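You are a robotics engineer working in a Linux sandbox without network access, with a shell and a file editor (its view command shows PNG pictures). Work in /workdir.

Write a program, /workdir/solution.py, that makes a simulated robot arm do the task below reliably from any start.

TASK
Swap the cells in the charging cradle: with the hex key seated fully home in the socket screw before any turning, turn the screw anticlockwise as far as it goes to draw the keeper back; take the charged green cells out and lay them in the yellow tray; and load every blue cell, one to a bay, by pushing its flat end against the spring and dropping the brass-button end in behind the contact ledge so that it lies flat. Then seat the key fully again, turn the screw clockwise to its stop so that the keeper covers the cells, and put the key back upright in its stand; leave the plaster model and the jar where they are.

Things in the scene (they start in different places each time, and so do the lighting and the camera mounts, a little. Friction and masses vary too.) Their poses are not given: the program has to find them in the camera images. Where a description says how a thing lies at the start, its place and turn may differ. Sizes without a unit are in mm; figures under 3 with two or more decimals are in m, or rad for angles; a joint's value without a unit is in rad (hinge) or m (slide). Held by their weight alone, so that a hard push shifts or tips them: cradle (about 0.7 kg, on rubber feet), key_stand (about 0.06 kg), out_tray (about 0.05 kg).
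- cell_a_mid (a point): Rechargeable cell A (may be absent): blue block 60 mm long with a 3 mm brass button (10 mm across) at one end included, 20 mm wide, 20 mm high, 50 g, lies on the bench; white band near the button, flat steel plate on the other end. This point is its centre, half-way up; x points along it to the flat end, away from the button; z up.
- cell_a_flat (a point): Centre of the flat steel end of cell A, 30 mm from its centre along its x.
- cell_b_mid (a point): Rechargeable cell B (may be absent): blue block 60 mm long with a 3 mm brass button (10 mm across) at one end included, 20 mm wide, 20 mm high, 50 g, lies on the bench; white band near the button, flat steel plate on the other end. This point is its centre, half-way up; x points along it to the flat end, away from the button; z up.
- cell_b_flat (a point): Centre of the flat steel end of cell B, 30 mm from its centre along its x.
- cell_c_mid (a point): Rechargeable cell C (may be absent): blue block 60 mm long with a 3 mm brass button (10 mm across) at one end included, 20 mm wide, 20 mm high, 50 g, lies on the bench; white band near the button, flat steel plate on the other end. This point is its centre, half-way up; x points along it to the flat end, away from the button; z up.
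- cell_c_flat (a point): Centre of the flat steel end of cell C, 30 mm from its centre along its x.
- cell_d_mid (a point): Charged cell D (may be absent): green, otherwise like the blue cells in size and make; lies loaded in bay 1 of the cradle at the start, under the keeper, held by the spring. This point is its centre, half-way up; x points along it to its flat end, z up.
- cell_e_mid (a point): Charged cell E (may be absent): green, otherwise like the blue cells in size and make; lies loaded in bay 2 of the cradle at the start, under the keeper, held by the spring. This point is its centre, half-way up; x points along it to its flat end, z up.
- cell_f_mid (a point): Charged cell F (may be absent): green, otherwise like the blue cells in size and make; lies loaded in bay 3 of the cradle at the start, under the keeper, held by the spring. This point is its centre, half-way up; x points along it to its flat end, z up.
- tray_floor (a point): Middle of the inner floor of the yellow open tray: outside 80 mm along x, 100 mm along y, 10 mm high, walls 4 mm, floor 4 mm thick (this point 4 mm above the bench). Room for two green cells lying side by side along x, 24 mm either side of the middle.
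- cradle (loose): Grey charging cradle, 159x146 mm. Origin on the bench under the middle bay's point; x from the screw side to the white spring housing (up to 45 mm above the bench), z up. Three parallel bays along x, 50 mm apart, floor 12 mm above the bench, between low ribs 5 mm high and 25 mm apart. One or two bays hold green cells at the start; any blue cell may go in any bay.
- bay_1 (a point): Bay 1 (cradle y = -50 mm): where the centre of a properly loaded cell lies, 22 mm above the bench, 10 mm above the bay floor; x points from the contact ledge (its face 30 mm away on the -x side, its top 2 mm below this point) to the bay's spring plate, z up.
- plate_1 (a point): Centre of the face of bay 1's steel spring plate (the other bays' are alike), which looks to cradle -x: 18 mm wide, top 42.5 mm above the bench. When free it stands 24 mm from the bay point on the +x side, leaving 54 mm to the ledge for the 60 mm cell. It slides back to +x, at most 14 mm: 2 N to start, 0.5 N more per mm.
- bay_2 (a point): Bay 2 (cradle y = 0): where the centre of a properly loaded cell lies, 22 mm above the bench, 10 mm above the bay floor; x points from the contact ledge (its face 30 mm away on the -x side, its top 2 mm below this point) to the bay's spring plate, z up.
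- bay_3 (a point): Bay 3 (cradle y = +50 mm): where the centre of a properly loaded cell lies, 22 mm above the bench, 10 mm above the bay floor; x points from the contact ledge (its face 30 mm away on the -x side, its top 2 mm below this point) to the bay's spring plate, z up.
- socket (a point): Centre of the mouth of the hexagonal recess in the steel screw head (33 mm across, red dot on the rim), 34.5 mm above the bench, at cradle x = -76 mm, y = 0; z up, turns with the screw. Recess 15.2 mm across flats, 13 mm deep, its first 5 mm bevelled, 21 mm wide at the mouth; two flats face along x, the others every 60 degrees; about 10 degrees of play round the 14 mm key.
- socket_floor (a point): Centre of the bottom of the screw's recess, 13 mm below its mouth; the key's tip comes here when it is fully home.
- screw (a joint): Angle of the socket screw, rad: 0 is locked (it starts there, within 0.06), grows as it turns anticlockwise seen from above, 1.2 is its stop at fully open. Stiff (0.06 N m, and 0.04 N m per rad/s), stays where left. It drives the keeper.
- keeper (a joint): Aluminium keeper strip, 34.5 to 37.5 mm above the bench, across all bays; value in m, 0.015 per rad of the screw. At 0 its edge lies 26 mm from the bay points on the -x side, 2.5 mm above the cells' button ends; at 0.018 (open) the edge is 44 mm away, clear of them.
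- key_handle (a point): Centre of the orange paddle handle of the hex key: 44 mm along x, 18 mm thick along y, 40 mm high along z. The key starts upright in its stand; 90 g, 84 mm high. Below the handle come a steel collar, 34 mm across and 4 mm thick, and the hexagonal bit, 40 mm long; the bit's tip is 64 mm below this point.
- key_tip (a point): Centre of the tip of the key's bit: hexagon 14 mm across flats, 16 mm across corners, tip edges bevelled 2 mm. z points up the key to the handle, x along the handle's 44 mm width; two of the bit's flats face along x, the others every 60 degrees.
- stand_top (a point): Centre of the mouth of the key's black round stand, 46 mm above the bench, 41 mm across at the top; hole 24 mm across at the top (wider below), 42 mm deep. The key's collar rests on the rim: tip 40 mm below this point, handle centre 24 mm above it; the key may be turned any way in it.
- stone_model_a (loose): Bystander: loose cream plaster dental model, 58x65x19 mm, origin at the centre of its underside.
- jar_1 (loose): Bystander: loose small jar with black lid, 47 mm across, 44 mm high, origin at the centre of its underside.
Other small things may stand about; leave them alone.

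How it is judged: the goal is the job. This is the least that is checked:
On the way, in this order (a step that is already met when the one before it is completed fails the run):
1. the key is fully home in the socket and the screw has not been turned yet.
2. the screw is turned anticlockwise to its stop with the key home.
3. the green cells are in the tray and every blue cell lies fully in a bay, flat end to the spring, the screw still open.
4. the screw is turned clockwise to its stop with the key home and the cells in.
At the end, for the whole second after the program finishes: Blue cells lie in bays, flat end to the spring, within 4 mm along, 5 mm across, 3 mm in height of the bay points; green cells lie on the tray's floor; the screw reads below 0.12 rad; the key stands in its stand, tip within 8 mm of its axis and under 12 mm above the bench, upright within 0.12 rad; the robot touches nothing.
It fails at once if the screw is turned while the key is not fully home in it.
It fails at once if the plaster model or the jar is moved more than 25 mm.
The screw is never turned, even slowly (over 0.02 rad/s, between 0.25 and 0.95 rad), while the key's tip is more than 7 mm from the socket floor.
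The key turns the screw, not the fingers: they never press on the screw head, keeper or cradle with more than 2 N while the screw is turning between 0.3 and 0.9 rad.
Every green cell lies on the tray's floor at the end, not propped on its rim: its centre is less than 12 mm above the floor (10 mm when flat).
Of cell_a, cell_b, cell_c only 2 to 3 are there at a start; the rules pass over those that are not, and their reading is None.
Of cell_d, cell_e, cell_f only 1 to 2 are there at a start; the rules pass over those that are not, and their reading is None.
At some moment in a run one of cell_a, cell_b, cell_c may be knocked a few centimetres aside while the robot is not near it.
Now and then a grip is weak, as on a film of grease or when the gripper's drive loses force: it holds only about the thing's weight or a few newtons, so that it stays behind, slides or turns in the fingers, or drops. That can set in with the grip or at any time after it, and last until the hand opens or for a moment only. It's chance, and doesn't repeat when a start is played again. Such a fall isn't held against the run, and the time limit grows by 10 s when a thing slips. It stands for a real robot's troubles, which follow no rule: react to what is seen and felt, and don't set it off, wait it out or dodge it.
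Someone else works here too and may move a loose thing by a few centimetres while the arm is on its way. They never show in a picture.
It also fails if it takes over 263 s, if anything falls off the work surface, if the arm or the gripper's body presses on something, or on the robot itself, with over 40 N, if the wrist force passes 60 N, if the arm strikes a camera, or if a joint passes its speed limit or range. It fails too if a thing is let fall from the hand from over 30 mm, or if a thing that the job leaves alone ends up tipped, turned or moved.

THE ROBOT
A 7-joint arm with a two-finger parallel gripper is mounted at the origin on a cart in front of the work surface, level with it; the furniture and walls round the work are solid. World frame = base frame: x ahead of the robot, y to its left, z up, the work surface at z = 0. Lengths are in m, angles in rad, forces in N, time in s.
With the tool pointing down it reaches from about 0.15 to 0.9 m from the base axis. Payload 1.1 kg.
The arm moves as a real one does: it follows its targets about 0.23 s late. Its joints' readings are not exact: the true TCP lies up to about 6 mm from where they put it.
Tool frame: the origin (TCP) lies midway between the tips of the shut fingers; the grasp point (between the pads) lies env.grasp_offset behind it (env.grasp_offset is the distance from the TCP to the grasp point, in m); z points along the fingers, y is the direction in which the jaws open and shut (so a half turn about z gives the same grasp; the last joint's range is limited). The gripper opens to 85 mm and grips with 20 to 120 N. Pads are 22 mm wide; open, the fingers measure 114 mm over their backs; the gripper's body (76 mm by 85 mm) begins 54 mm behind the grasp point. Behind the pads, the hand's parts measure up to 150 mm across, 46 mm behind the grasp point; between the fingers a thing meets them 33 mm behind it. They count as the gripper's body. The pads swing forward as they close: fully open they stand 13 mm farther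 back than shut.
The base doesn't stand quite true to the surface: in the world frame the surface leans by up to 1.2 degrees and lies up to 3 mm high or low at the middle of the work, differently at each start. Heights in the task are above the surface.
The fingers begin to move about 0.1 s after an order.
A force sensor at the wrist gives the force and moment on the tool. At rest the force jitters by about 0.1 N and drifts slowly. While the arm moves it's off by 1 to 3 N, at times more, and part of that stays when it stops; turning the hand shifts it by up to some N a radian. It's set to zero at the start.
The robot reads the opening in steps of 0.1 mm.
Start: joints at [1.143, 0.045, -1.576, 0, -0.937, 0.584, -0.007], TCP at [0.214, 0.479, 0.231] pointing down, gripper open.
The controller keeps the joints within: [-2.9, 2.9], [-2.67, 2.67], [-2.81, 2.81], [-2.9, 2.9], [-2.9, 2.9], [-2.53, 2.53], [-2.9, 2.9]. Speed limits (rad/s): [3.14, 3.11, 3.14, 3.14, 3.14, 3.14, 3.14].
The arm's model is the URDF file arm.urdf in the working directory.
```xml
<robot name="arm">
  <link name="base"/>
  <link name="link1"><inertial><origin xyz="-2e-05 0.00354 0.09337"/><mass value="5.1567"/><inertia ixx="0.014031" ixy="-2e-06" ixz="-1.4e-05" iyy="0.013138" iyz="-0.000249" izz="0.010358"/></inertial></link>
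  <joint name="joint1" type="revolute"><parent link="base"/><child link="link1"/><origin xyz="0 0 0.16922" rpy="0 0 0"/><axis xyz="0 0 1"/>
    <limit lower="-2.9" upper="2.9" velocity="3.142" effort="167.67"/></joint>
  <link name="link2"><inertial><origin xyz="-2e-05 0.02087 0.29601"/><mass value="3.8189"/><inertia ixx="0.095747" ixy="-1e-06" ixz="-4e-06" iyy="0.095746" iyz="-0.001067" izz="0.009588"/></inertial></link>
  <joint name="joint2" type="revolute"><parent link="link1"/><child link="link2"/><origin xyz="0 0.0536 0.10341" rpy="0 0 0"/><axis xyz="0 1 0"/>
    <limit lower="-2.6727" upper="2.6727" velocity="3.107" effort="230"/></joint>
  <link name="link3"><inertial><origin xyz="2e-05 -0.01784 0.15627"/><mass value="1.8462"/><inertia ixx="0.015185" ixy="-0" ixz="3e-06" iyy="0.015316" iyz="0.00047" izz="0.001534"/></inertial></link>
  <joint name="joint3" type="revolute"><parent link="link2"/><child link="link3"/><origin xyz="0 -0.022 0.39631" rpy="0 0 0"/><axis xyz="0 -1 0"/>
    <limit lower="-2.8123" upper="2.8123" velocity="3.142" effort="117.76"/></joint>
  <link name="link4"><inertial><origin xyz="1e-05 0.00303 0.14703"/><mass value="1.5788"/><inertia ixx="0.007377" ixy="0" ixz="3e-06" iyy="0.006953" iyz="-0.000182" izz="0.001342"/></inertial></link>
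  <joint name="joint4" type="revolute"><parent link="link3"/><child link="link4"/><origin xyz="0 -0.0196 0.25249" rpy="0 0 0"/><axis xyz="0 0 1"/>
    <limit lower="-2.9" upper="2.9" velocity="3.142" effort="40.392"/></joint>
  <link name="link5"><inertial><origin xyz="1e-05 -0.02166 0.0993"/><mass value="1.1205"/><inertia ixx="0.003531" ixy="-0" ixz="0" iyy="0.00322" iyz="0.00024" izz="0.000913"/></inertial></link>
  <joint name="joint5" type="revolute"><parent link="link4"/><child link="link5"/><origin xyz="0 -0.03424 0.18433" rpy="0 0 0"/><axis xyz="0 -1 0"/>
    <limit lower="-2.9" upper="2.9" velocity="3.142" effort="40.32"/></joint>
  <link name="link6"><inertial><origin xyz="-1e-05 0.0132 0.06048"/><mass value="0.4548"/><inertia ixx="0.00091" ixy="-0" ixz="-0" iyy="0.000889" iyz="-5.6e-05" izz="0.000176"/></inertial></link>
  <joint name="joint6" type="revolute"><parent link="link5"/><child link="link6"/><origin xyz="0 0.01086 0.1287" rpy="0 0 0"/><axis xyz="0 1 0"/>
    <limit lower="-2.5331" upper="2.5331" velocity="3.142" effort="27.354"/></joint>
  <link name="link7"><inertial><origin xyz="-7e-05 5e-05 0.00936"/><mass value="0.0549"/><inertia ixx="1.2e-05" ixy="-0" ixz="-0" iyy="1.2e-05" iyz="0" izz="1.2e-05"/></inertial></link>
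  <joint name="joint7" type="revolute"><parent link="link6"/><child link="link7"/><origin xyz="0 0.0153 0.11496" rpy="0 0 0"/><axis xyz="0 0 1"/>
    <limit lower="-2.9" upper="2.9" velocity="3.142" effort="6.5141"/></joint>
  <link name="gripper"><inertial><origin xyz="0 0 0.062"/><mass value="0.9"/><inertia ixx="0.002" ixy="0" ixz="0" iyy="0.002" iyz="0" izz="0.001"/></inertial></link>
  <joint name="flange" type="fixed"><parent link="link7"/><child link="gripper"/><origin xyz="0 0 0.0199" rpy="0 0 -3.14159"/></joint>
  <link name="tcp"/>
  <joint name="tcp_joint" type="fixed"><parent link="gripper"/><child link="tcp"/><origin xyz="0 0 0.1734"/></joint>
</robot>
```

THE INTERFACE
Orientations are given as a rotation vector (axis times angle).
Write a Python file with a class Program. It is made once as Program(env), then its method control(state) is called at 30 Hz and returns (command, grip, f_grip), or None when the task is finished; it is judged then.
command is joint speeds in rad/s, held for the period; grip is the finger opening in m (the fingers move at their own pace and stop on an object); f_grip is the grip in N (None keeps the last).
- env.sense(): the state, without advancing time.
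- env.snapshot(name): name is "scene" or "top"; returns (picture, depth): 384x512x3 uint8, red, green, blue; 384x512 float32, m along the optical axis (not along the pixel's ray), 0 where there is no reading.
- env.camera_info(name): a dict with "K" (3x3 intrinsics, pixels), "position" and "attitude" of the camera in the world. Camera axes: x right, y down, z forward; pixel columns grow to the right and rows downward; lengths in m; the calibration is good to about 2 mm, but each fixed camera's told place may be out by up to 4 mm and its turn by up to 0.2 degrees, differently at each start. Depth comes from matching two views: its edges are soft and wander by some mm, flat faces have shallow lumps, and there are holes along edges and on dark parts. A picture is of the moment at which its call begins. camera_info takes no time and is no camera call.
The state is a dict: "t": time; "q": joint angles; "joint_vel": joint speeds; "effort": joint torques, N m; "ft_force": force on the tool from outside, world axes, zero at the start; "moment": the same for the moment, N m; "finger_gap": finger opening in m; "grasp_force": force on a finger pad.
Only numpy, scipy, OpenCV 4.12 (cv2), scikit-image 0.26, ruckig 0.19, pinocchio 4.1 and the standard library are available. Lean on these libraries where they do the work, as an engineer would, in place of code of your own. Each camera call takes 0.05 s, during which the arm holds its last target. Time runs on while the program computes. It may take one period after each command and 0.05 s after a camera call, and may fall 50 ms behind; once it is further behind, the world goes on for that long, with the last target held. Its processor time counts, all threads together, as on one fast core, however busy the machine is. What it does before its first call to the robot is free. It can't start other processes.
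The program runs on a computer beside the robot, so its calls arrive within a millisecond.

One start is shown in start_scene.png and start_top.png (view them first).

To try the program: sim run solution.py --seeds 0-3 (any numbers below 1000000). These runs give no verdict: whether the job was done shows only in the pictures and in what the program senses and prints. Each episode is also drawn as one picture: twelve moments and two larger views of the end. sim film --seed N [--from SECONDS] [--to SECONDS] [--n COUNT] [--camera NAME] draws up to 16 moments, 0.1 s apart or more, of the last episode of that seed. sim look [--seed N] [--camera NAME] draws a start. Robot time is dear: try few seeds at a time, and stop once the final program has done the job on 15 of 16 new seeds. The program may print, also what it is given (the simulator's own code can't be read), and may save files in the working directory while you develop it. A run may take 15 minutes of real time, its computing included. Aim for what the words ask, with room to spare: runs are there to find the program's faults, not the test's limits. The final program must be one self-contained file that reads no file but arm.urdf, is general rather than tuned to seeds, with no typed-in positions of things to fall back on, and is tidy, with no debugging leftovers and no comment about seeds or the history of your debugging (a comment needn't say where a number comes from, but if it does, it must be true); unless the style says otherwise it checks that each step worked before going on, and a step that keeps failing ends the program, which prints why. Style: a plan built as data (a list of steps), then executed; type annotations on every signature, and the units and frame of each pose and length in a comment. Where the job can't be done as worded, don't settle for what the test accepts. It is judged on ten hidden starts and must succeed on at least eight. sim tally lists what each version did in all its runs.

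View /workdir/start_scene.png

View /workdir/start_top.png

```bash
cd /workdir; ls -la; sim --help; sim run --help; sim film --help; sim look --help; nproc; python3 -c "import matplotlib; print(matplotlib.__version__)"; which python python3
```

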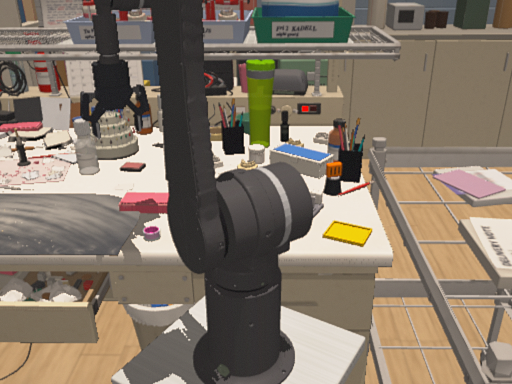

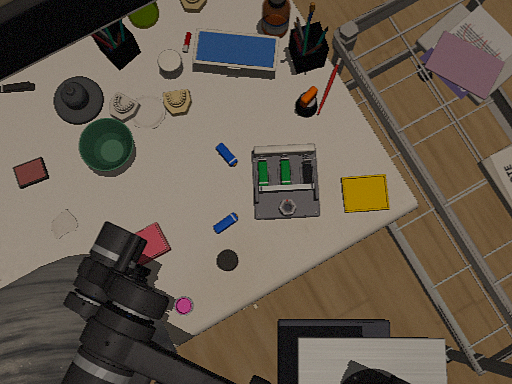

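```text
total 676
drwxr-xr-x  3 agent agent   4096 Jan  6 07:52 .
drwxr-xr-x 23 root  root    4096 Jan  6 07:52 ..
-rw-r--r--  1 agent agent   3468 Jan  1  1970 arm.urdf
drwxr-xr-x  2 agent agent   4096 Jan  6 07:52 pics
-rw-r--r--  1 agent agent 301526 Jan  1  1970 start_scene.png
-rw-r--r--  1 agent agent 369056 Jan  1  1970 start_top.png
usage: sim [-h] {run,look,film,tally} ...

positional arguments:
  {run,look,film,tally}

options:
  -h, --help            show this help message and exit
usage: sim run [-h] [--seeds SEEDS] [--film] program

positional arguments:
  program

options:
  -h, --help     show this help message and exit
  --seeds SEEDS
  --film
usage: sim film [-h] [--seed SEED] [--from START] [--to STOP] [--n N]
                [--camera CAMERA]

options:
  -h, --help       show this help message and exit
  --seed SEED
  --from START
  --to STOP
  --n N
  --camera CAMERA
usage: sim look [-h] [--seed SEED] [--camera CAMERA]

options:
  -h, --help       show this help message and exit
  --seed SEED
  --camera CAMERA
4
/bin/python
/bin/python3
Traceback (most recent call last):
  File "<string>", line 1, in <module>
    import matplotlib; print(matplotlib.__version__)
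    ^^^^^^^^^^^^^^^^^
ModuleNotFoundError: No module named 'matplotlib'
```

```bash
cd /workdir; mkdir -p dev; cat > dev/probe.py <<'E'
import numpy as np, pickle, time
class Program:
    def __init__(self, env):
        self.env=env; self.n=0
        print([a for a in dir(env) if not a.startswith('_')], env.grasp_offset)
    def control(self, s):
        e=self.env
        d={'s':s}
        for c in ('top','scene'):
            d[c]=[e.snapshot(c) for _ in range(6)]
            d[c+'_info']=e.camera_info(c)
        print(s, d['top_info'], d['scene_info'])
        pickle.dump(d,open('dev/p_%d.pkl'%(time.time()*1000),'wb'))
        return None
E
sim run dev/probe.py --seeds 0-7; ls dev pics; sim tally
```

```text
seed 0: ran (1.9 s)
  peaks (forces smoothed over 0.04 s; joint_speed as a share of its limit): {'wrist_N': 0.07, 'joint_speed': 0.0}
  printed:
    ['Unreachable', 'camera_info', 'grasp_offset', 'sense', 'snapshot'] 0.0187
    {'t': 0.0, 'q': array([ 1.14349903e+00,  4.52009838e-02, -1.57651285e+00,  8.03681932e-05,
           -9.36933635e-01,  5.84387650e-01, -7.49419375e-03]), 'joint_vel': array([-0.00135141, -0.00053567, -0.00060749, -0.00030081,  0.00027805,
            0.00229465,  0.00012377]), 'effort': array([-1.27301167e-01, -2.95843050e+01,  2.67904135e+01, -7.08957998e-01,
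            1.48325064e+00,  2.89320221e-02,  3.38859785e-02]), 'ft_force': array([0., 0., 0.]), 'moment': array([-0.00374321, -0.00242125, -0.00563038]), 'grasp_force': 0.0, 'finger_gap': 0.08541} {'K': array([[609.86458641,   0.        , 254.80936924],
           [  0.        , 609.86458641, 188.45827067],
           [  0.        ,   0.        ,   1.        ]]), 'position': array([0.22056252, 0.25241701, 1.36410256]), 'attitude': array([-2.11986408,  2.11314238, -0.19460952])} {'K': array([[491.82134398,   0.        , 263.67979637],
           [  0.        , 491.82134398, 191.83690872],
           [  0.        ,   0.        ,   1.        ]]), 'position': array([-0.50721495, -0.37713871,  0.57268631]), 'attitude': array([-1.76936565,  1.01731946, -0.61343542])}
seed 1: ran (1.9 s)
  peaks (forces smoothed over 0.04 s; joint_speed as a share of its limit): {'wrist_N': 0.06, 'joint_speed': 0.0}
  printed:
    ['Unreachable', 'camera_info', 'grasp_offset', 'sense', 'snapshot'] 0.0187
    {'t': 0.0, 'q': array([ 1.14350958e+00,  4.51938687e-02, -1.57651843e+00,  8.11451820e-05,
           -9.36938938e-01,  5.84403320e-01, -7.50154162e-03]), 'joint_vel': array([-1.07749690e-03, -5.89250594e-05,  9.23749070e-04,  1.20284694e-03,
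            1.35183353e-03,  8.98895182e-04,  4.67673454e-04]), 'effort': array([-3.98632546e-01, -2.88926951e+01,  2.68971819e+01, -7.07334558e-01,
            1.59314085e+00,  7.44397802e-03,  3.33260734e-02]), 'ft_force': array([0., 0., 0.]), 'moment': array([ 0.00555612, -0.01271214,  0.00376102]), 'grasp_force': 0.0, 'finger_gap': 0.08541} {'K': array([[609.86458641,   0.        , 254.80936924],
           [  0.        , 609.86458641, 188.45827067],
           [  0.        ,   0.        ,   1.        ]]), 'position': array([0.24486519, 0.2576451 , 1.36197171]), 'attitude': array([-2.12626445,  2.16608959, -0.17103915])} {'K': array([[491.82134398,   0.        , 263.67979637],
           [  0.        , 491.82134398, 191.83690872],
           [  0.        ,   0.        ,   1.        ]]), 'position': array([-0.48234657, -0.35228234,  0.59744098]), 'attitude': array([-1.80239778,  1.00458206, -0.62588457])}
seed 2: ran (1.9 s)
  peaks (forces smoothed over 0.04 s; joint_speed as a share of its limit): {'wrist_N': 0.02, 'joint_speed': 0.0}
  printed:
    ['Unreachable', 'camera_info', 'grasp_offset', 'sense', 'snapshot'] 0.0187
    {'t': 0.0, 'q': array([ 1.14350620e+00,  4.52066384e-02, -1.57653666e+00,  7.84014261e-05,
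           -9.36935483e-01,  5.84399390e-01, -7.49908637e-03]), 'joint_vel': array([ 6.44010461e-04,  4.39012964e-04, -1.24294652e-04, -5.57337507e-04,
            1.95277597e-03,  2.24252780e-04, -7.95949980e-05]), 'effort': array([-6.12727707e-02, -2.97250140e+01,  2.12966733e+01, -6.99022878e-01,
            1.47374331e+00,  4.13024741e-02, -5.91383763e-03]), 'ft_force': array([0., 0., 0.]), 'moment': array([ 0.00139929,  0.00730018, -0.00397595]), 'grasp_force': 0.0, 'finger_gap': 0.08541} {'K': array([[609.86458641,   0.        , 254.80936924],
           [  0.        , 609.86458641, 188.45827067],
           [  0.        ,   0.        ,   1.        ]]), 'position': array([0.20198752, 0.23038024, 1.38333435]), 'attitude': array([-2.08054022,  2.14537728, -0.18135027])} {'K': array([[491.82134398,   0.        , 263.67979637],
           [  0.        , 491.82134398, 191.83690872],
           [  0.        ,   0.        ,   1.        ]]), 'position': array([-0.51348269, -0.38069539,  0.57446757]), 'attitude': array([-1.78989231,  0.99208029, -0.63706411])}
seed 3: ran (1.9 s)
  peaks (forces smoothed over 0.04 s; joint_speed as a share of its limit): {'wrist_N': 0.05, 'joint_speed': 0.0}
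  printed:
    ['Unreachable', 'camera_info', 'grasp_offset', 'sense', 'snapshot'] 0.0187
    {'t': 0.0, 'q': array([ 1.14349274e+00,  4.52058362e-02, -1.57651905e+00,  6.95117377e-05,
           -9.36926349e-01,  5.84394511e-01, -7.49786246e-03]), 'joint_vel': array([ 0.00011439,  0.00065354, -0.00035741, -0.00060258,  0.00057022,
           -0.0005471 , -0.00033021]), 'effort': array([  0.39027727, -29.69046165,  26.7483011 ,  -0.65374323,
             1.47519345,   0.05987712,   0.04102289]), 'ft_force': array([0., 0., 0.]), 'moment': array([-0.00369784, -0.00514066, -0.00786097]), 'grasp_force': 0.0, 'finger_gap': 0.08541} {'K': array([[609.86458641,   0.        , 254.80936924],
           [  0.        , 609.86458641, 188.45827067],
           [  0.        ,   0.        ,   1.        ]]), 'position': array([0.19501001, 0.24110993, 1.37288103]), 'attitude': array([-2.10001393,  2.12833828, -0.19510423])} {'K': array([[491.82134398,   0.        , 263.67979637],
           [  0.        , 491.82134398, 191.83690872],
           [  0.        ,   0.        ,   1.        ]]), 'position': array([-0.51401018, -0.36474359,  0.5661288 ]), 'attitude': array([-1.80250796,  0.94201443, -0.66244214])}
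seed 4: ran (1.9 s)
  peaks (forces smoothed over 0.04 s; joint_speed as a share of its limit): {'wrist_N': 0.07, 'joint_speed': 0.0}
  printed:
    ['Unreachable', 'camera_info', 'grasp_offset', 'sense', 'snapshot'] 0.0187
    {'t': 0.0, 'q': array([ 1.14350763e+00,  4.51940128e-02, -1.57651732e+00,  8.44089352e-05,
           -9.36938309e-01,  5.84401185e-01, -7.50599366e-03]), 'joint_vel': array([-1.90046872e-04, -5.06553006e-04, -7.63685807e-04,  8.98584114e-05,
            4.62867886e-04, -1.25012204e-04,  1.08010386e-04]), 'effort': array([-2.68031527e-01, -2.89516526e+01,  2.68520555e+01, -7.21489994e-01,
            1.55367827e+00,  4.54058499e-02, -1.48162376e-02]), 'ft_force': array([0., 0., 0.]), 'moment': array([ 0.01460109, -0.01048711,  0.0156799 ]), 'grasp_force': 0.0, 'finger_gap': 0.08541} {'K': array([[609.86458641,   0.        , 254.80936924],
           [  0.        , 609.86458641, 188.45827067],
           [  0.        ,   0.        ,   1.        ]]), 'position': array([0.24007866, 0.25944515, 1.36145518]), 'attitude': array([-2.09757931,  2.16240261, -0.20580075])} {'K': array([[491.82134398,   0.        , 263.67979637],
           [  0.        , 491.82134398, 191.83690872],
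           [  0.        ,   0.        ,   1.        ]]), 'position': array([-0.48865604, -0.34784675,  0.61734845]), 'attitude': array([-1.82568584,  1.0134263 , -0.63273125])}
seed 5: ran (1.9 s)
  peaks (forces smoothed over 0.04 s; joint_speed as a share of its limit): {'wrist_N': 0.02, 'joint_speed': 0.0}
  printed:
    ['Unreachable', 'camera_info', 'grasp_offset', 'sense', 'snapshot'] 0.0187
    {'t': 0.0, 'q': array([ 1.14350552e+00,  4.52034098e-02, -1.57653866e+00,  7.48757331e-05,
           -9.36929364e-01,  5.84389018e-01, -7.50695009e-03]), 'joint_vel': array([-5.87466518e-04, -1.08848132e-03,  3.77037403e-05,  2.11384966e-04,
            6.81212698e-04, -1.93029633e-03, -7.31837526e-04]), 'effort': array([ -0.14128375, -29.81194319,  21.32818776,  -0.77072892,
             1.44463637,   0.03493034,   0.04891734]), 'ft_force': array([0., 0., 0.]), 'moment': array([-0.00123396,  0.00330292,  0.00529462]), 'grasp_force': 0.0, 'finger_gap': 0.08541} {'K': array([[609.86458641,   0.        , 254.80936924],
           [  0.        , 609.86458641, 188.45827067],
           [  0.        ,   0.        ,   1.        ]]), 'position': array([0.19842843, 0.23140102, 1.38435513]), 'attitude': array([-2.0681701 ,  2.1500225 , -0.19247565])} {'K': array([[491.82134398,   0.        , 263.67979637],
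           [  0.        , 491.82134398, 191.83690872],
           [  0.        ,   0.        ,   1.        ]]), 'position': array([-0.50125657, -0.35417905,  0.56790233]), 'attitude': array([-1.75168602,  1.00422888, -0.63611208])}
seed 6: ran (1.9 s)
  peaks (forces smoothed over 0.04 s; joint_speed as a share of its limit): {'wrist_N': 0.08, 'joint_speed': 0.0}
  printed:
    ['Unreachable', 'camera_info', 'grasp_offset', 'sense', 'snapshot'] 0.0187
    {'t': 0.0, 'q': array([ 1.14350492e+00,  4.51925549e-02, -1.57651798e+00,  8.23646737e-05,
           -9.36942528e-01,  5.84404067e-01, -7.50082328e-03]), 'joint_vel': array([ 3.37819379e-05, -5.55020282e-04, -3.13496482e-04,  3.25775215e-04,
            3.35755361e-04, -3.67475222e-04,  2.84214237e-04]), 'effort': array([-3.39016036e-01, -2.90840106e+01,  2.68553037e+01, -7.43473299e-01,
            1.50728599e+00,  2.64637790e-02,  7.64832137e-03]), 'ft_force': array([0., 0., 0.]), 'moment': array([0.00642366, 0.00233764, 0.00297934]), 'grasp_force': 0.0, 'finger_gap': 0.08541} {'K': array([[609.86458641,   0.        , 254.80936924],
           [  0.        , 609.86458641, 188.45827067],
           [  0.        ,   0.        ,   1.        ]]), 'position': array([0.22635939, 0.23114939, 1.39054596]), 'attitude': array([-2.15348482,  2.1060456 , -0.17241911])} {'K': array([[491.82134398,   0.        , 263.67979637],
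           [  0.        , 491.82134398, 191.83690872],
           [  0.        ,   0.        ,   1.        ]]), 'position': array([-0.48145709, -0.34666007,  0.61607365]), 'attitude': array([-1.79120549,  1.02482436, -0.61486481])}
seed 7: ran (1.9 s)
  peaks (forces smoothed over 0.04 s; joint_speed as a share of its limit): {'wrist_N': 0.05, 'joint_speed': 0.0}
  printed:
    ['Unreachable', 'camera_info', 'grasp_offset', 'sense', 'snapshot'] 0.0187
    {'t': 0.0, 'q': array([ 1.14349584e+00,  4.52097863e-02, -1.57651819e+00,  6.89817304e-05,
           -9.36929251e-01,  5.84389182e-01, -7.50078251e-03]), 'joint_vel': array([ 1.27849634e-04,  6.07163519e-05,  8.77723415e-04, -7.92590306e-04,
            1.71976318e-04,  4.06480060e-04, -4.67394947e-04]), 'effort': array([ 1.28010141e-01, -2.99205324e+01,  2.66829940e+01, -6.39079536e-01,
            1.43331540e+00,  6.71504795e-03,  3.65737451e-02]), 'ft_force': array([0., 0., 0.]), 'moment': array([-0.00784119,  0.00525113,  0.01422564]), 'grasp_force': 0.0, 'finger_gap': 0.08541} {'K': array([[609.86458641,   0.        , 254.80936924],
           [  0.        , 609.86458641, 188.45827067],
           [  0.        ,   0.        ,   1.        ]]), 'position': array([0.21147126, 0.24414457, 1.35374118]), 'attitude': array([-2.1128446 ,  2.14647613, -0.20651431])} {'K': array([[491.82134398,   0.        , 263.67979637],
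           [  0.        , 491.82134398, 191.83690872],
           [  0.        ,   0.        ,   1.        ]]), 'position': array([-0.52611746, -0.37490662,  0.55694584]), 'attitude': array([-1.73961292,  1.00416951, -0.65164636])}
8 run
dev:
p_1799222009792.pkl
p_1799222010300.pkl
p_1799222010553.pkl
p_1799222010910.pkl
p_1799222028590.pkl
p_1799222029917.pkl
p_1799222030151.pkl
p_1799222032714.pkl
probe.py

pics:
version 1, dev/probe.py: 8 runs, on seeds 0-7; peak wrist force 0 N, highest fall 0 mm, largest shift of a thing to be left alone 0 mm
The program as it stands hasn't run.
```

```bash
cd /workdir; cat > dev/v1.py <<'E'
import pickle,glob,numpy as np,cv2
from scipy.spatial.transform import Rotation as Ro
D=[pickle.load(open(f,'rb')) for f in sorted(glob.glob('dev/p_*.pkl'))]
ims=[d['top'][0][0] for d in D]
cv2.imwrite('pics/a.png',np.vstack([np.hstack(ims[i:i+3]) for i in (0,3)]+[np.hstack(ims[6:8]+[D[7]['scene'][0][0]])])[...,::-1])
for d in D:
    a=np.array([x[0] for x in d['top']],float); z=np.array([x[1] for x in d['top']])
    print(a.std(0).mean(), np.median(z.std(0)), (z==0).mean())
E
python dev/v1.py
```

View /workdir/pics/a.png

```text
2.677295184608392 0.0036415125 0.17964257134331596
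2.632180518076029 0.0035459981 0.17435201009114584
2.682295413844444 0.0036477742 0.17445882161458334
2.6249206532764826 0.0037278878 0.18516031901041666
2.5792151536172803 0.0036138697 0.17688157823350695
2.6632553234753424 0.00373423 0.1794196234809028
2.603801151495845 0.0037081535 0.1913731892903646
2.777893272257295 0.0036907918 0.18687015109592015
```

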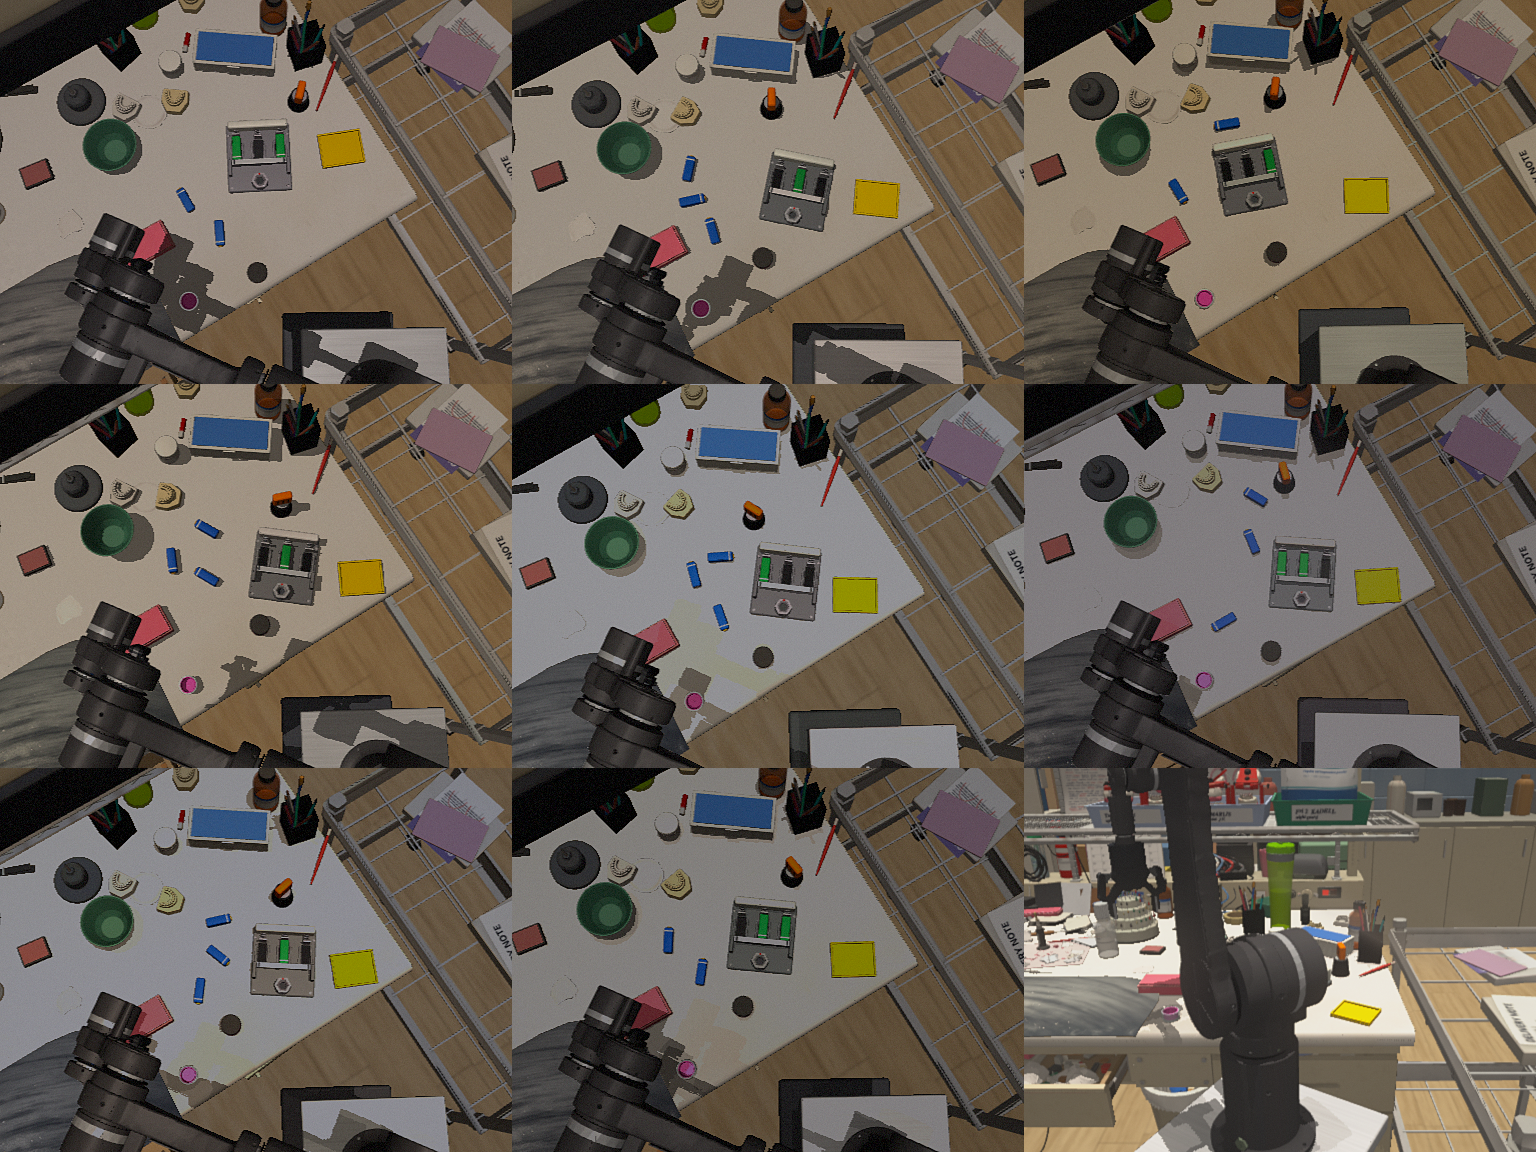

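```bash
cd /workdir; cat > dev/v2.py <<'E'
import pickle,glob,numpy as np,cv2
from scipy.spatial.transform import Rotation as Ro
D=[pickle.load(open(f,'rb')) for f in sorted(glob.glob('dev/p_*.pkl'))]
out=[]
for d in D[:2]:
    a=np.array([x[0] for x in d['top']],float).mean(0).astype(np.uint8)
    z=np.array([x[1] for x in d['top']]); z[z==0]=np.nan; z=np.nanmean(z,0)
    I=d['top_info'];K=I['K'];R=Ro.from_rotvec(I['attitude']).as_matrix()
    v,u=np.mgrid[:384,:512]
    P=(np.stack([(u-K[0,2])/K[0,0],(v-K[1,2])/K[1,1],np.ones_like(u)],-1)*z[...,None])@R.T+I['position']
    h=np.nan_to_num((P[...,2]+.02)/.12*255,nan=0).clip(0,255).astype(np.uint8)
    h=cv2.applyColorMap(h,cv2.COLORMAP_TURBO)
    s=np.s_[65:275,160:400]
    out.append(np.hstack([cv2.resize(cv2.convertScaleAbs(a[s][...,::-1],alpha=1.5),None,fx=4,fy=4,interpolation=cv2.INTER_NEAREST),cv2.resize(h[s],None,fx=4,fy=4,interpolation=cv2.INTER_NEAREST)]))
    print(P[180,260],P[150,340],P[100,298],P[200,185],P[50,235],P[45,305],P[150,110])
cv2.imwrite('pics/a.png',np.vstack(out))
out=[]
for d,(u,v) in zip(D,[(260,155),(287,190),(225,175),(286,182),(274,197),(278,190),(283,192),(250,168)]):
    a=np.array([x[0] for x in d['top']],float).mean(0).astype(np.uint8)
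    out.append(cv2.resize(cv2.convertScaleAbs(a[v-46:v+46,u-46:u+46][...,::-1],alpha=1.5),None,fx=7,fy=7,interpolation=cv2.INTER_CUBIC))
cv2.imwrite('pics/b.png',np.vstack([np.hstack(out[:3]),np.hstack(out[3:6])]))
E
python dev/v2.py 2>/dev/null; sim look --seed 0 --camera top; sim look --seed 0 --camera foo
```

View /workdir/pics/a.png

View /workdir/pics/b.png

```text
[0.4812058  0.242121   0.02086446] [0.55309944 0.05607715 0.00342687] [0.65179734 0.15460893 0.07246688] [0.43912039 0.41288047 0.0125162 ] [0.78097421 0.29547816 0.0557712 ] [0.80152218 0.13192788 0.03125961] [0.56085757 0.58935177 0.00513932]
[0.50226456 0.2533013  0.01655514] [0.57653202 0.06925705 0.00083259] [0.69561262 0.16505217 0.00521665] [0.45511669 0.42091597 0.02174496] [0.79580886 0.3109851  0.06003516] [0.80147582 0.15248715 0.07452911] [0.57089705 0.59544721 0.0188518 ]
picture: /workdir/pics/look_1.png
refused: cameras: scene, top
```

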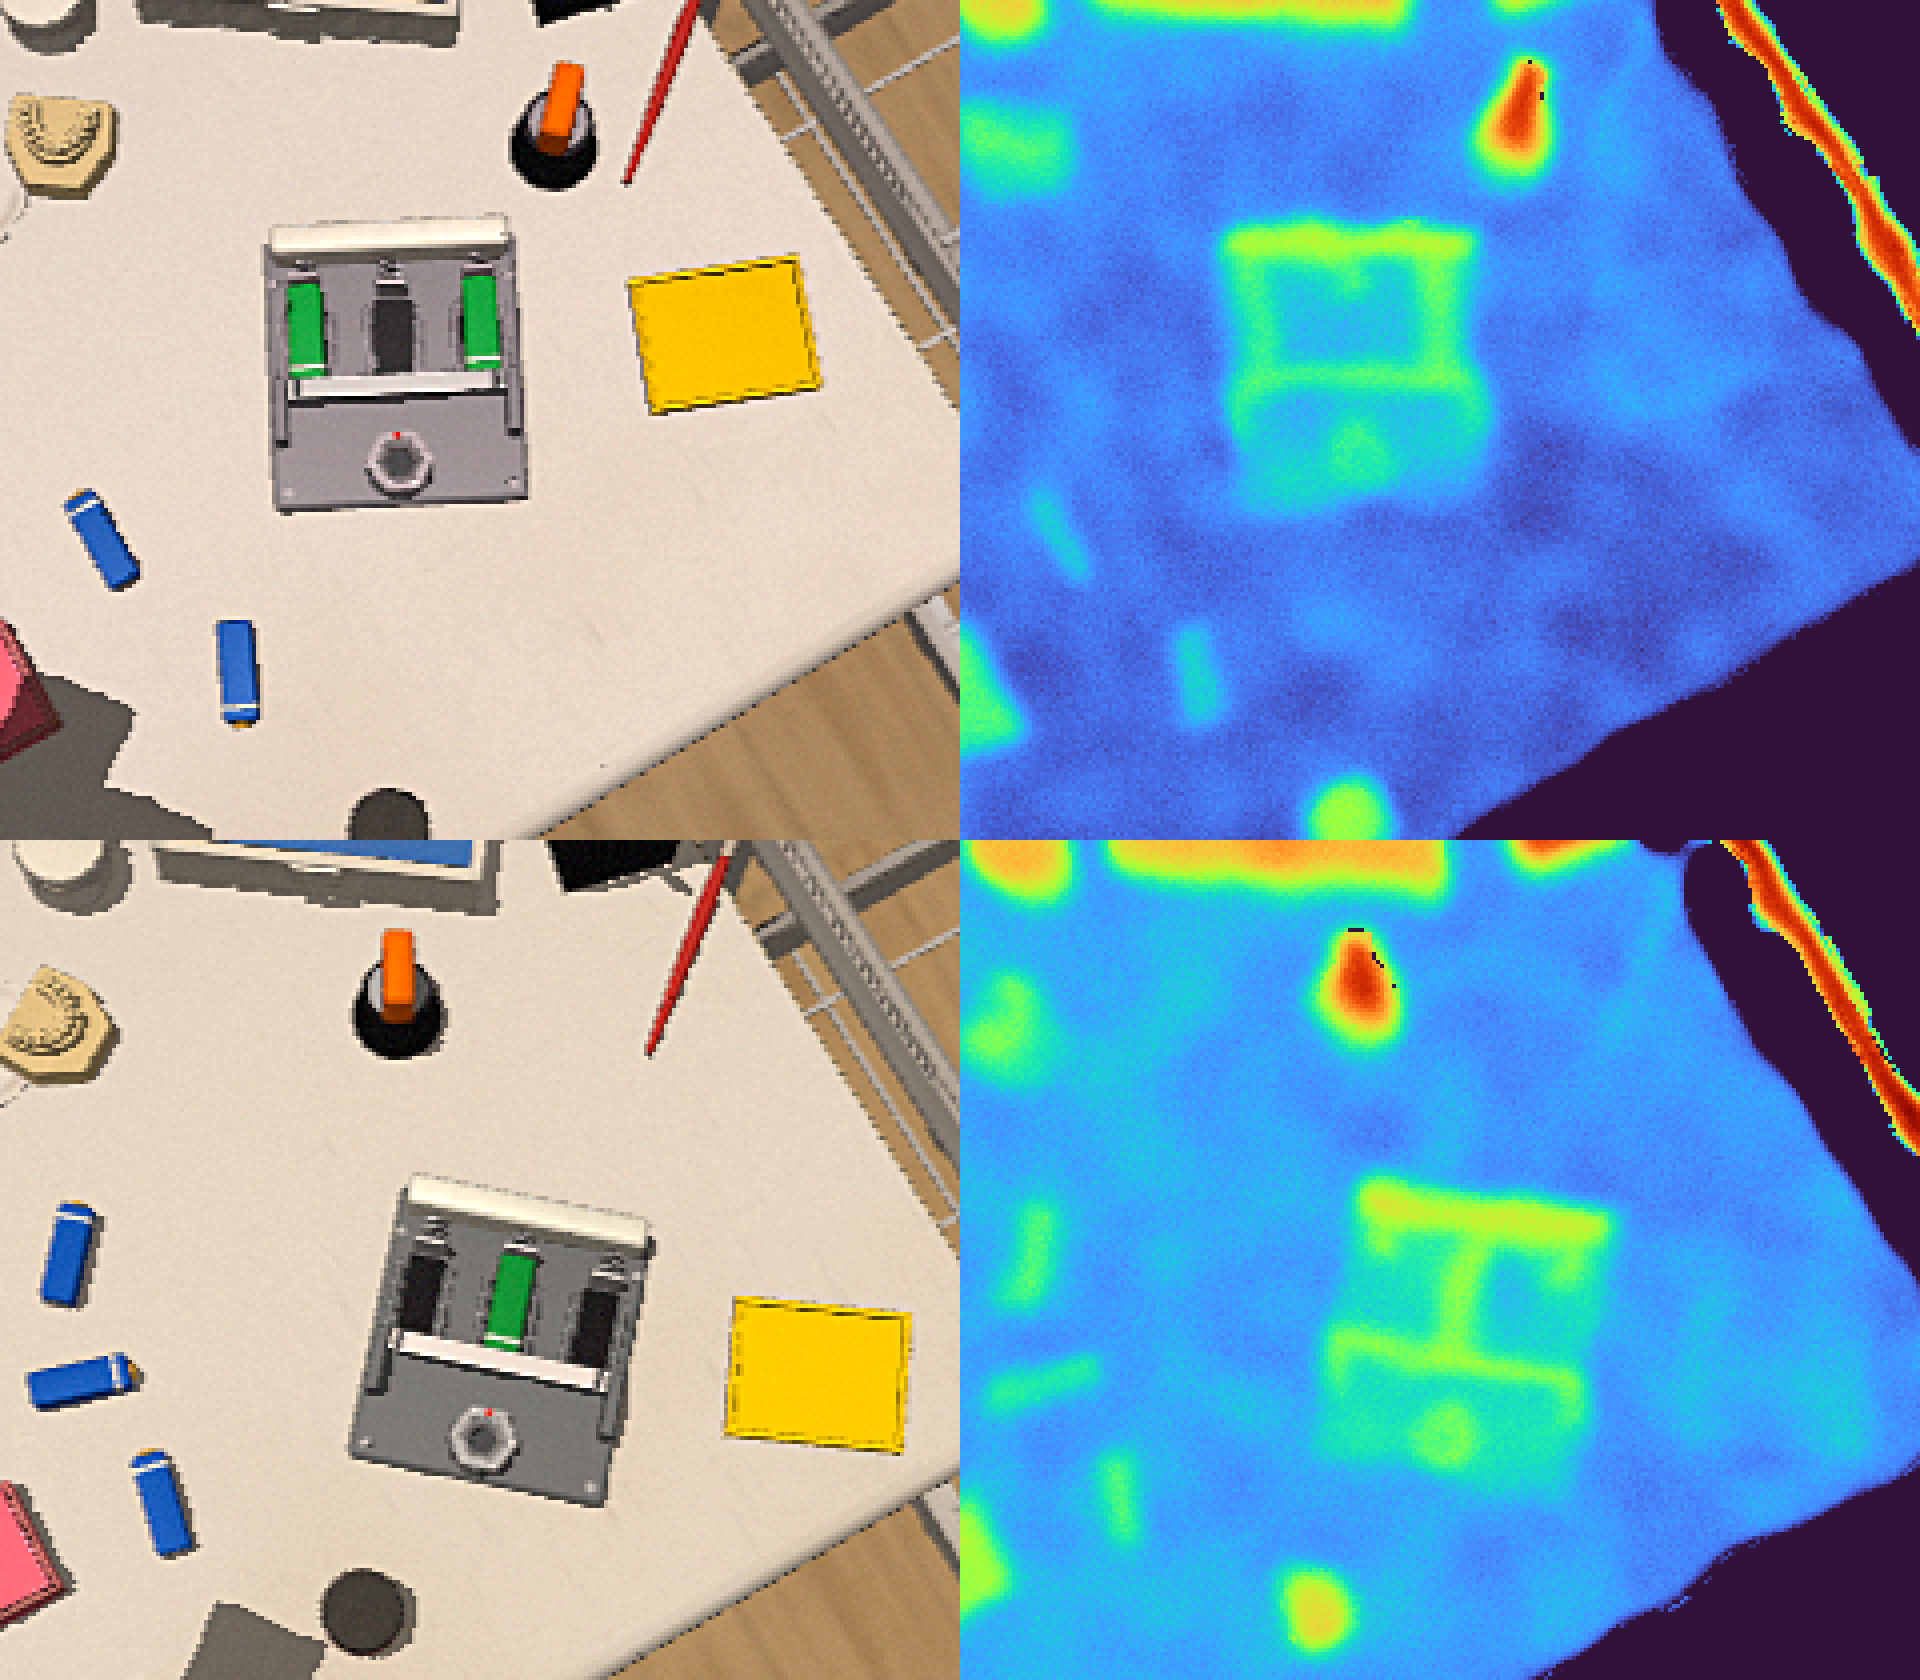

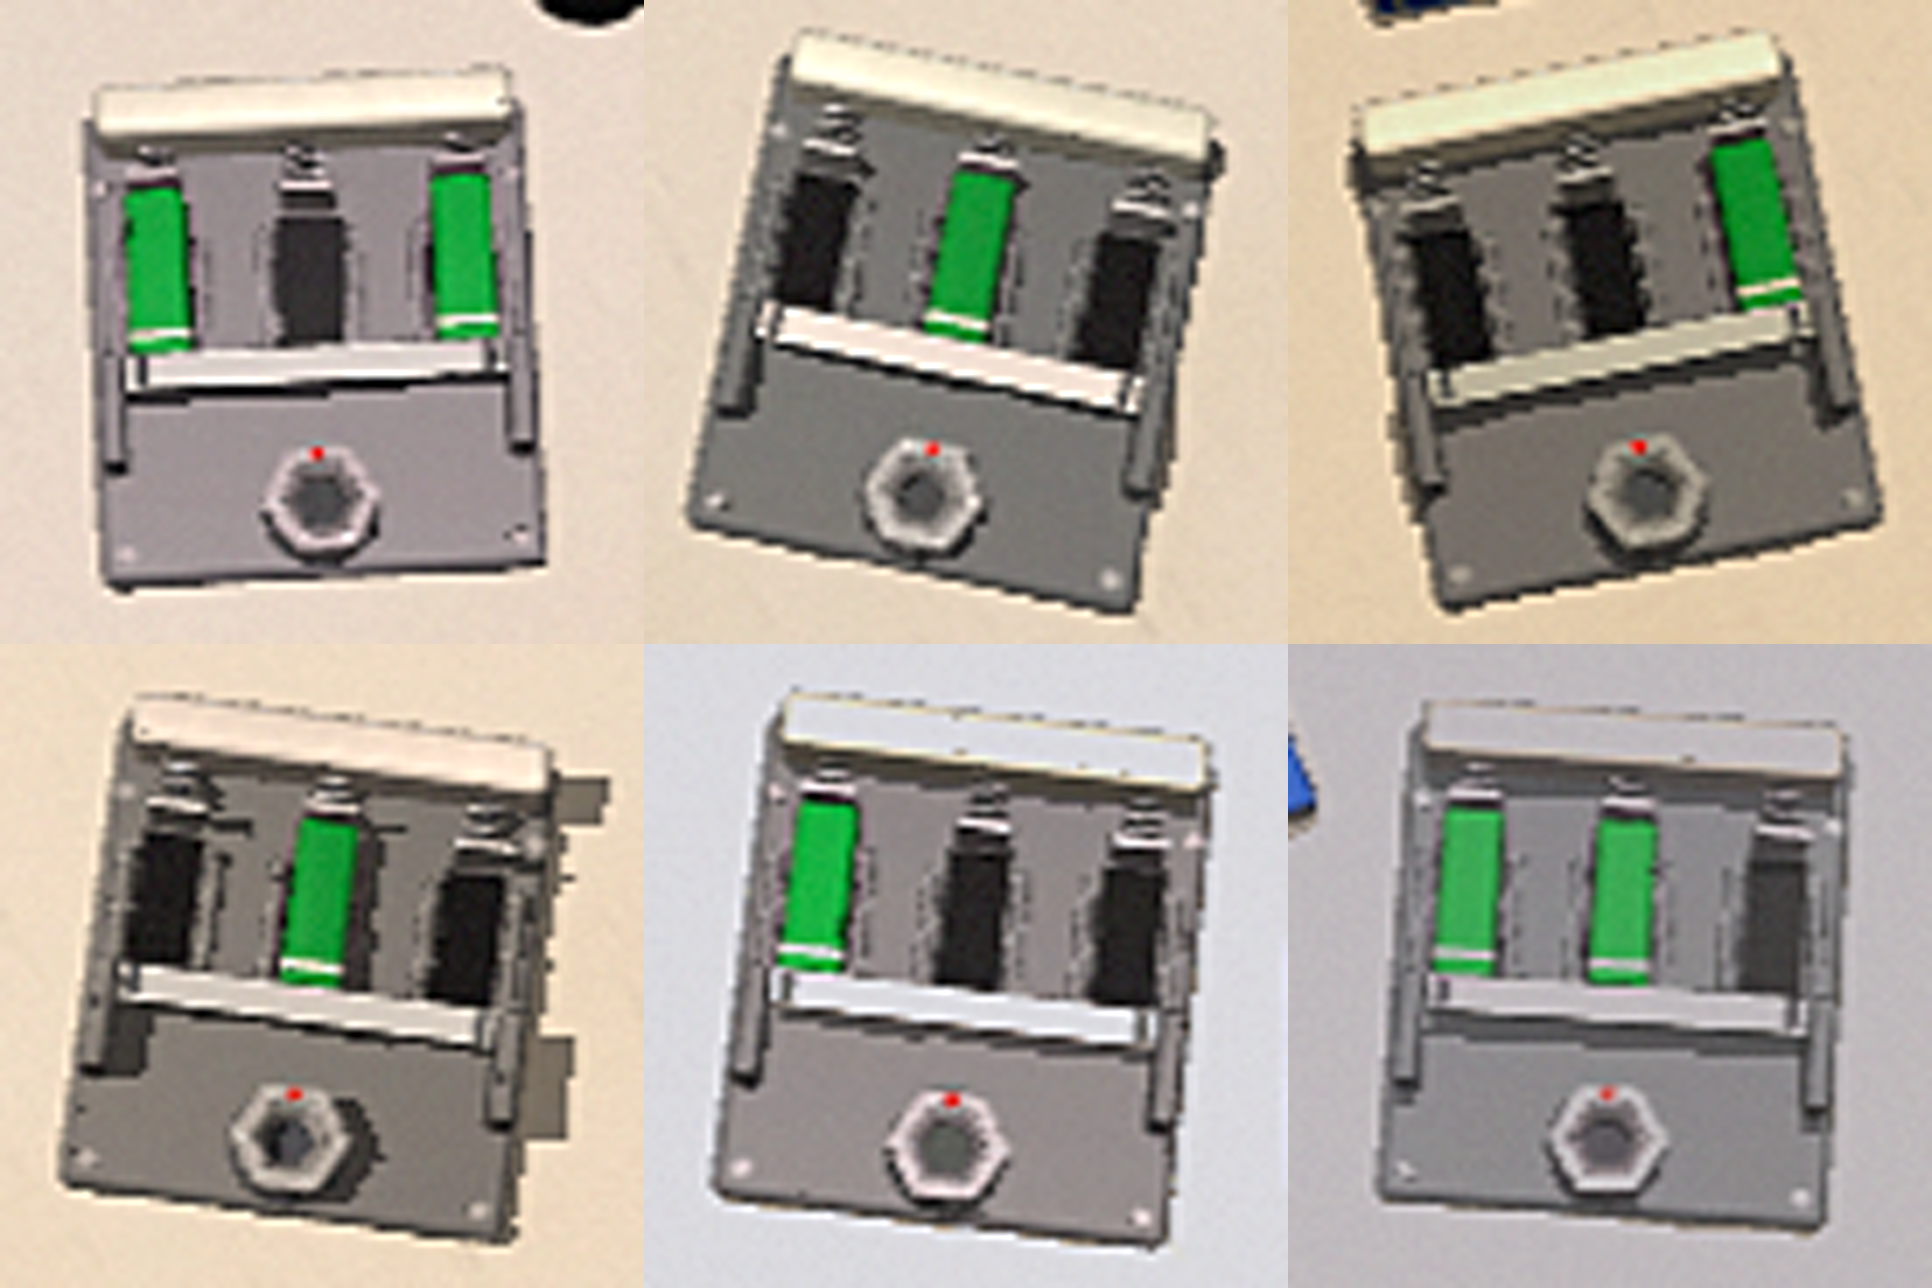

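```bash
cd /workdir; cat > dev/exp1.py <<'E'
import numpy as np, pickle, time, pinocchio as pin
from scipy.spatial.transform import Rotation as Ro
DT=1/30
def ori(yaw,tx=0,ty=0):
    return Ro.from_rotvec([tx,ty,0]).as_matrix()@Ro.from_euler('z',yaw).as_matrix()@np.diag([1,-1,-1.])
class Program:
    def __init__(self, env):
        self.env=env
        self.m=pin.buildModelFromUrdf('arm.urdf'); self.d=self.m.createData(); self.f=self.m.getFrameId('tcp')
        self.g=self.run(); self.log=[]; self.pics=[]; self.grip=0.085; self.tag=''
    def fk(self,q):
        pin.framesForwardKinematics(self.m,self.d,q); M=self.d.oMf[self.f]; return M.translation.copy(),M.rotation.copy()
    def ik(self,x,q):
        R=ori(*x[3:]); q=q.copy()
        for i in range(3):
            p,Rq=self.fk(q); J=pin.computeFrameJacobian(self.m,self.d,q,self.f,pin.LOCAL_WORLD_ALIGNED)
            e=np.r_[x[:3]-p,pin.log3(R@Rq.T)]
            Ji=J.T@np.linalg.inv(J@J.T+1e-6*np.eye(6))
            n=np.zeros(7)
            if i==0: n[5]=0.1*(0.584-q[5])
            q+=Ji@e+(np.eye(7)-Ji@J)@n
        return q
    def go(self,x):
        q=self.ik(x,self.q); v=(q-self.q)/DT; self.q=q; self.x=np.array(x,float)
        yield v,self.grip,40.
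    def move(self,x,T,w=0.6):
        x0=self.x.copy(); x=np.array(x,float); n=int(T/DT)
        for i in range(1,n+1):
            u=i/n; yield from self.go(x0+(x-x0)*(10*u**3-15*u**4+6*u**5))
        for i in range(int(w/DT)): yield np.zeros(7),self.grip,40.
    def snap(self,n=3):
        ims=[self.env.snapshot('top') for _ in range(n)]
        self.pics.append(dict(x=self.x,s=self.s,fk=self.fk(self.s['q']),top=np.mean([i[0] for i in ims],0),dep=ims[0][1],scene=self.env.snapshot('scene')[0]))
    def run(self):
        self.q=self.s['q'].copy(); p,R=self.fk(self.q); print(R.round(2))
        yaw=np.arctan2(R[1,0],R[0,0]); self.x=np.r_[p,yaw,0,0]; y0=0 if abs(yaw)<2 else -np.pi
        self.snap(); self.grip=0.
        for x in ([.25,.2,.15,y0,0,0],[.55,.22,.1,y0,0,0],[.42,.13,.1,y0,.7,0],[.42,.13,.1,y0+1.57,.7,0],[.42,.13,.1,y0,1.0,0],[.62,.13,.15,y0,.7,0],[.55,.42,.12,y0,.7,0],[.55,.42,.12,y0,0,.45],[.39,.13,.1,y0,0,0]):
            yield from self.move(x,1.8,.9); self.snap(); print(self.q.round(2),(self.s['q']-self.q).round(4),self.s['ft_force'].round(2),self.s['moment'].round(3))
        yield from self.move([.39,.13,.02,y0,0,0],1,1)
        self.tag='touch'; f0=self.s['ft_force'].copy()
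        while self.s['ft_force'][2]-f0[2]<4 and self.x[2]>-.02:
            yield from self.go(self.x-[0,0,.008*DT,0,0,0])
        for i in range(30): yield np.zeros(7),self.grip,40.
        for i in range(90): yield from self.go(self.x+[0,0,.0015*DT,0,0,0])
        self.tag='end'
        yield from self.move([.39,.13,.1,y0,0,0],1,.5)
        for g in (.085,.034,0.02):
            self.grip=g
            for i in range(30): yield np.zeros(7),self.grip,40.
        pickle.dump(dict(log=self.log,pics=self.pics,info=self.env.camera_info('top')),open('dev/e1_%d.pkl'%(time.time()*1000),'wb'))
    def control(self,s):
        self.s=s
        if hasattr(self,'q'): self.log.append(dict(s,qt=self.q.copy(),x=self.x.copy(),p=self.fk(s['q'])[0],tag=self.tag,grip=self.grip))
        return next(self.g,None)
E
sim run dev/exp1.py --seeds 0-1
```

```text
seed 0: ran (40.48 s, 0.11 s of it while the program computed)
  peaks (forces smoothed over 0.04 s; joint_speed as a share of its limit): {'wrist_N': 17.96, 'joint_speed': 0.47}
  printed:
    [[ 0.41  0.91 -0.  ]
     [ 0.91 -0.41 -0.  ]
     [-0.   -0.   -1.  ]]
    [ 0.66 -0.46 -2.17  0.   -0.92  0.52  0.66] [ 0.0001 -0.0004  0.0009  0.0001 -0.     -0.     -0.    ] [ 1.18 -1.02 -0.39] [-0.041 -0.035 -0.006]
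    [ 0.37  0.27 -1.63  0.   -0.62  0.62  0.37] [ 0.     -0.0006  0.0007  0.0001  0.0002  0.0003 -0.    ] [ 0.83 -1.15 -0.22] [-0.039 -0.035 -0.011]
    [-0.3  -0.   -2.11  0.68 -0.73  0.61 -0.57] [ 0.0001 -0.0005  0.0008 -0.0001  0.     -0.0001 -0.    ] [ 1.15 -1.02  0.34] [-0.437 -0.025 -0.023]
    [-0.3   0.   -2.1   0.68 -0.74  0.6  -2.14] [-0.0001 -0.0004  0.0007  0.0005  0.      0.0001 -0.    ] [-1.25 -0.16  0.51] [-0.41   0.032  0.028]
    [-0.49  0.22 -2.06  0.84 -0.9   0.62 -0.83] [ 0.     -0.0005  0.0008 -0.0001  0.      0.     -0.    ] [ 0.84 -0.69  0.33] [-0.56   0.005 -0.032]
    [-0.22  0.4  -1.52  0.69 -0.83  0.61 -0.39] [-0.     -0.0005  0.0007 -0.0001  0.0001  0.0007  0.    ] [ 0.74 -1.22  0.05] [-0.469 -0.022 -0.028]
    [ 0.29  0.32 -1.71  0.8  -0.55  0.49 -0.11] [-0.0001  0.      0.0008 -0.0001 -0.     -0.0001  0.    ] [ 1.15 -0.81  0.61] [-0.443 -0.023 -0.024]
    [ 0.51  0.87 -0.75  0.23 -1.01  0.9   0.55] [ 0.0001 -0.0007  0.0006 -0.      0.0003  0.0002  0.    ] [ 0.76 -0.97 -0.67] [-0.038 -0.322 -0.009]
    [ 0.31 -0.13 -2.02  0.   -0.88  0.37  0.31] [ 0.     -0.0003  0.001  -0.0001 -0.0002 -0.0002  0.0001] [ 1.01 -1.06  0.66] [-0.052 -0.028 -0.006]
seed 1: ran (41.16 s, 0.06 s of it while the program computed)
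  peaks (forces smoothed over 0.04 s; joint_speed as a share of its limit): {'wrist_N': 21.8, 'joint_speed': 0.47}; upsets: ['cell_b knocked at 38.7 s']
  printed:
    [[ 0.41  0.91 -0.  ]
     [ 0.91 -0.41 -0.  ]
     [-0.   -0.   -1.  ]]
    [ 0.66 -0.46 -2.17  0.   -0.92  0.52  0.66] [ 0.0001 -0.0004  0.0009  0.0001  0.     -0.0001  0.    ] [-1.24  0.56 -0.42] [0.005 0.01  0.006]
    [ 0.37  0.27 -1.63 -0.   -0.62  0.62  0.37] [ 0.     -0.0006  0.0007  0.0001  0.0002  0.0003  0.    ] [-1.13  0.25  0.44] [ 0.003 -0.012 -0.008]
    [-0.3  -0.   -2.11  0.68 -0.73  0.61 -0.57] [ 0.0001 -0.0005  0.0008 -0.0001  0.     -0.0001 -0.    ] [-1.08 -0.09 -0.45] [-0.433  0.008  0.006]
    [-0.3   0.   -2.1   0.68 -0.74  0.6  -2.14] [-0.0001 -0.0004  0.0007  0.0005  0.      0.0001  0.    ] [ 0.57  0.08 -0.51] [-0.439  0.005 -0.011]
    [-0.49  0.22 -2.06  0.84 -0.9   0.62 -0.83] [ 0.     -0.0005  0.0008 -0.0001  0.0001  0.     -0.    ] [-1.05  0.39 -1.56] [-0.566  0.027  0.027]
    [-0.22  0.4  -1.52  0.69 -0.83  0.61 -0.39] [-0.     -0.0005  0.0008 -0.0001  0.0002  0.0007  0.    ] [-1.19 -0.23 -0.63] [-0.432  0.015  0.017]
    [ 0.29  0.32 -1.71  0.8  -0.55  0.49 -0.11] [-0.0001  0.      0.0008 -0.0001  0.     -0.0001  0.    ] [-1.27 -0.47 -1.15] [-0.441  0.017 -0.002]
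    [ 0.51  0.87 -0.75  0.23 -1.01  0.9   0.55] [ 0.0001 -0.0007  0.0006 -0.      0.0003  0.0002  0.    ] [-0.51  0.61  0.54] [ 0.007 -0.277  0.002]
    [ 0.31 -0.13 -2.02  0.   -0.88  0.37  0.31] [ 0.     -0.0003  0.001  -0.0001 -0.0001 -0.0002  0.0001] [-0.66  0.24 -0.09] [0.004 0.019 0.002]
seed 0 drawn, picture: /workdir/pics/film_10_0.png
seed 1 drawn, picture: /workdir/pics/film_10_1.png
2 run
```

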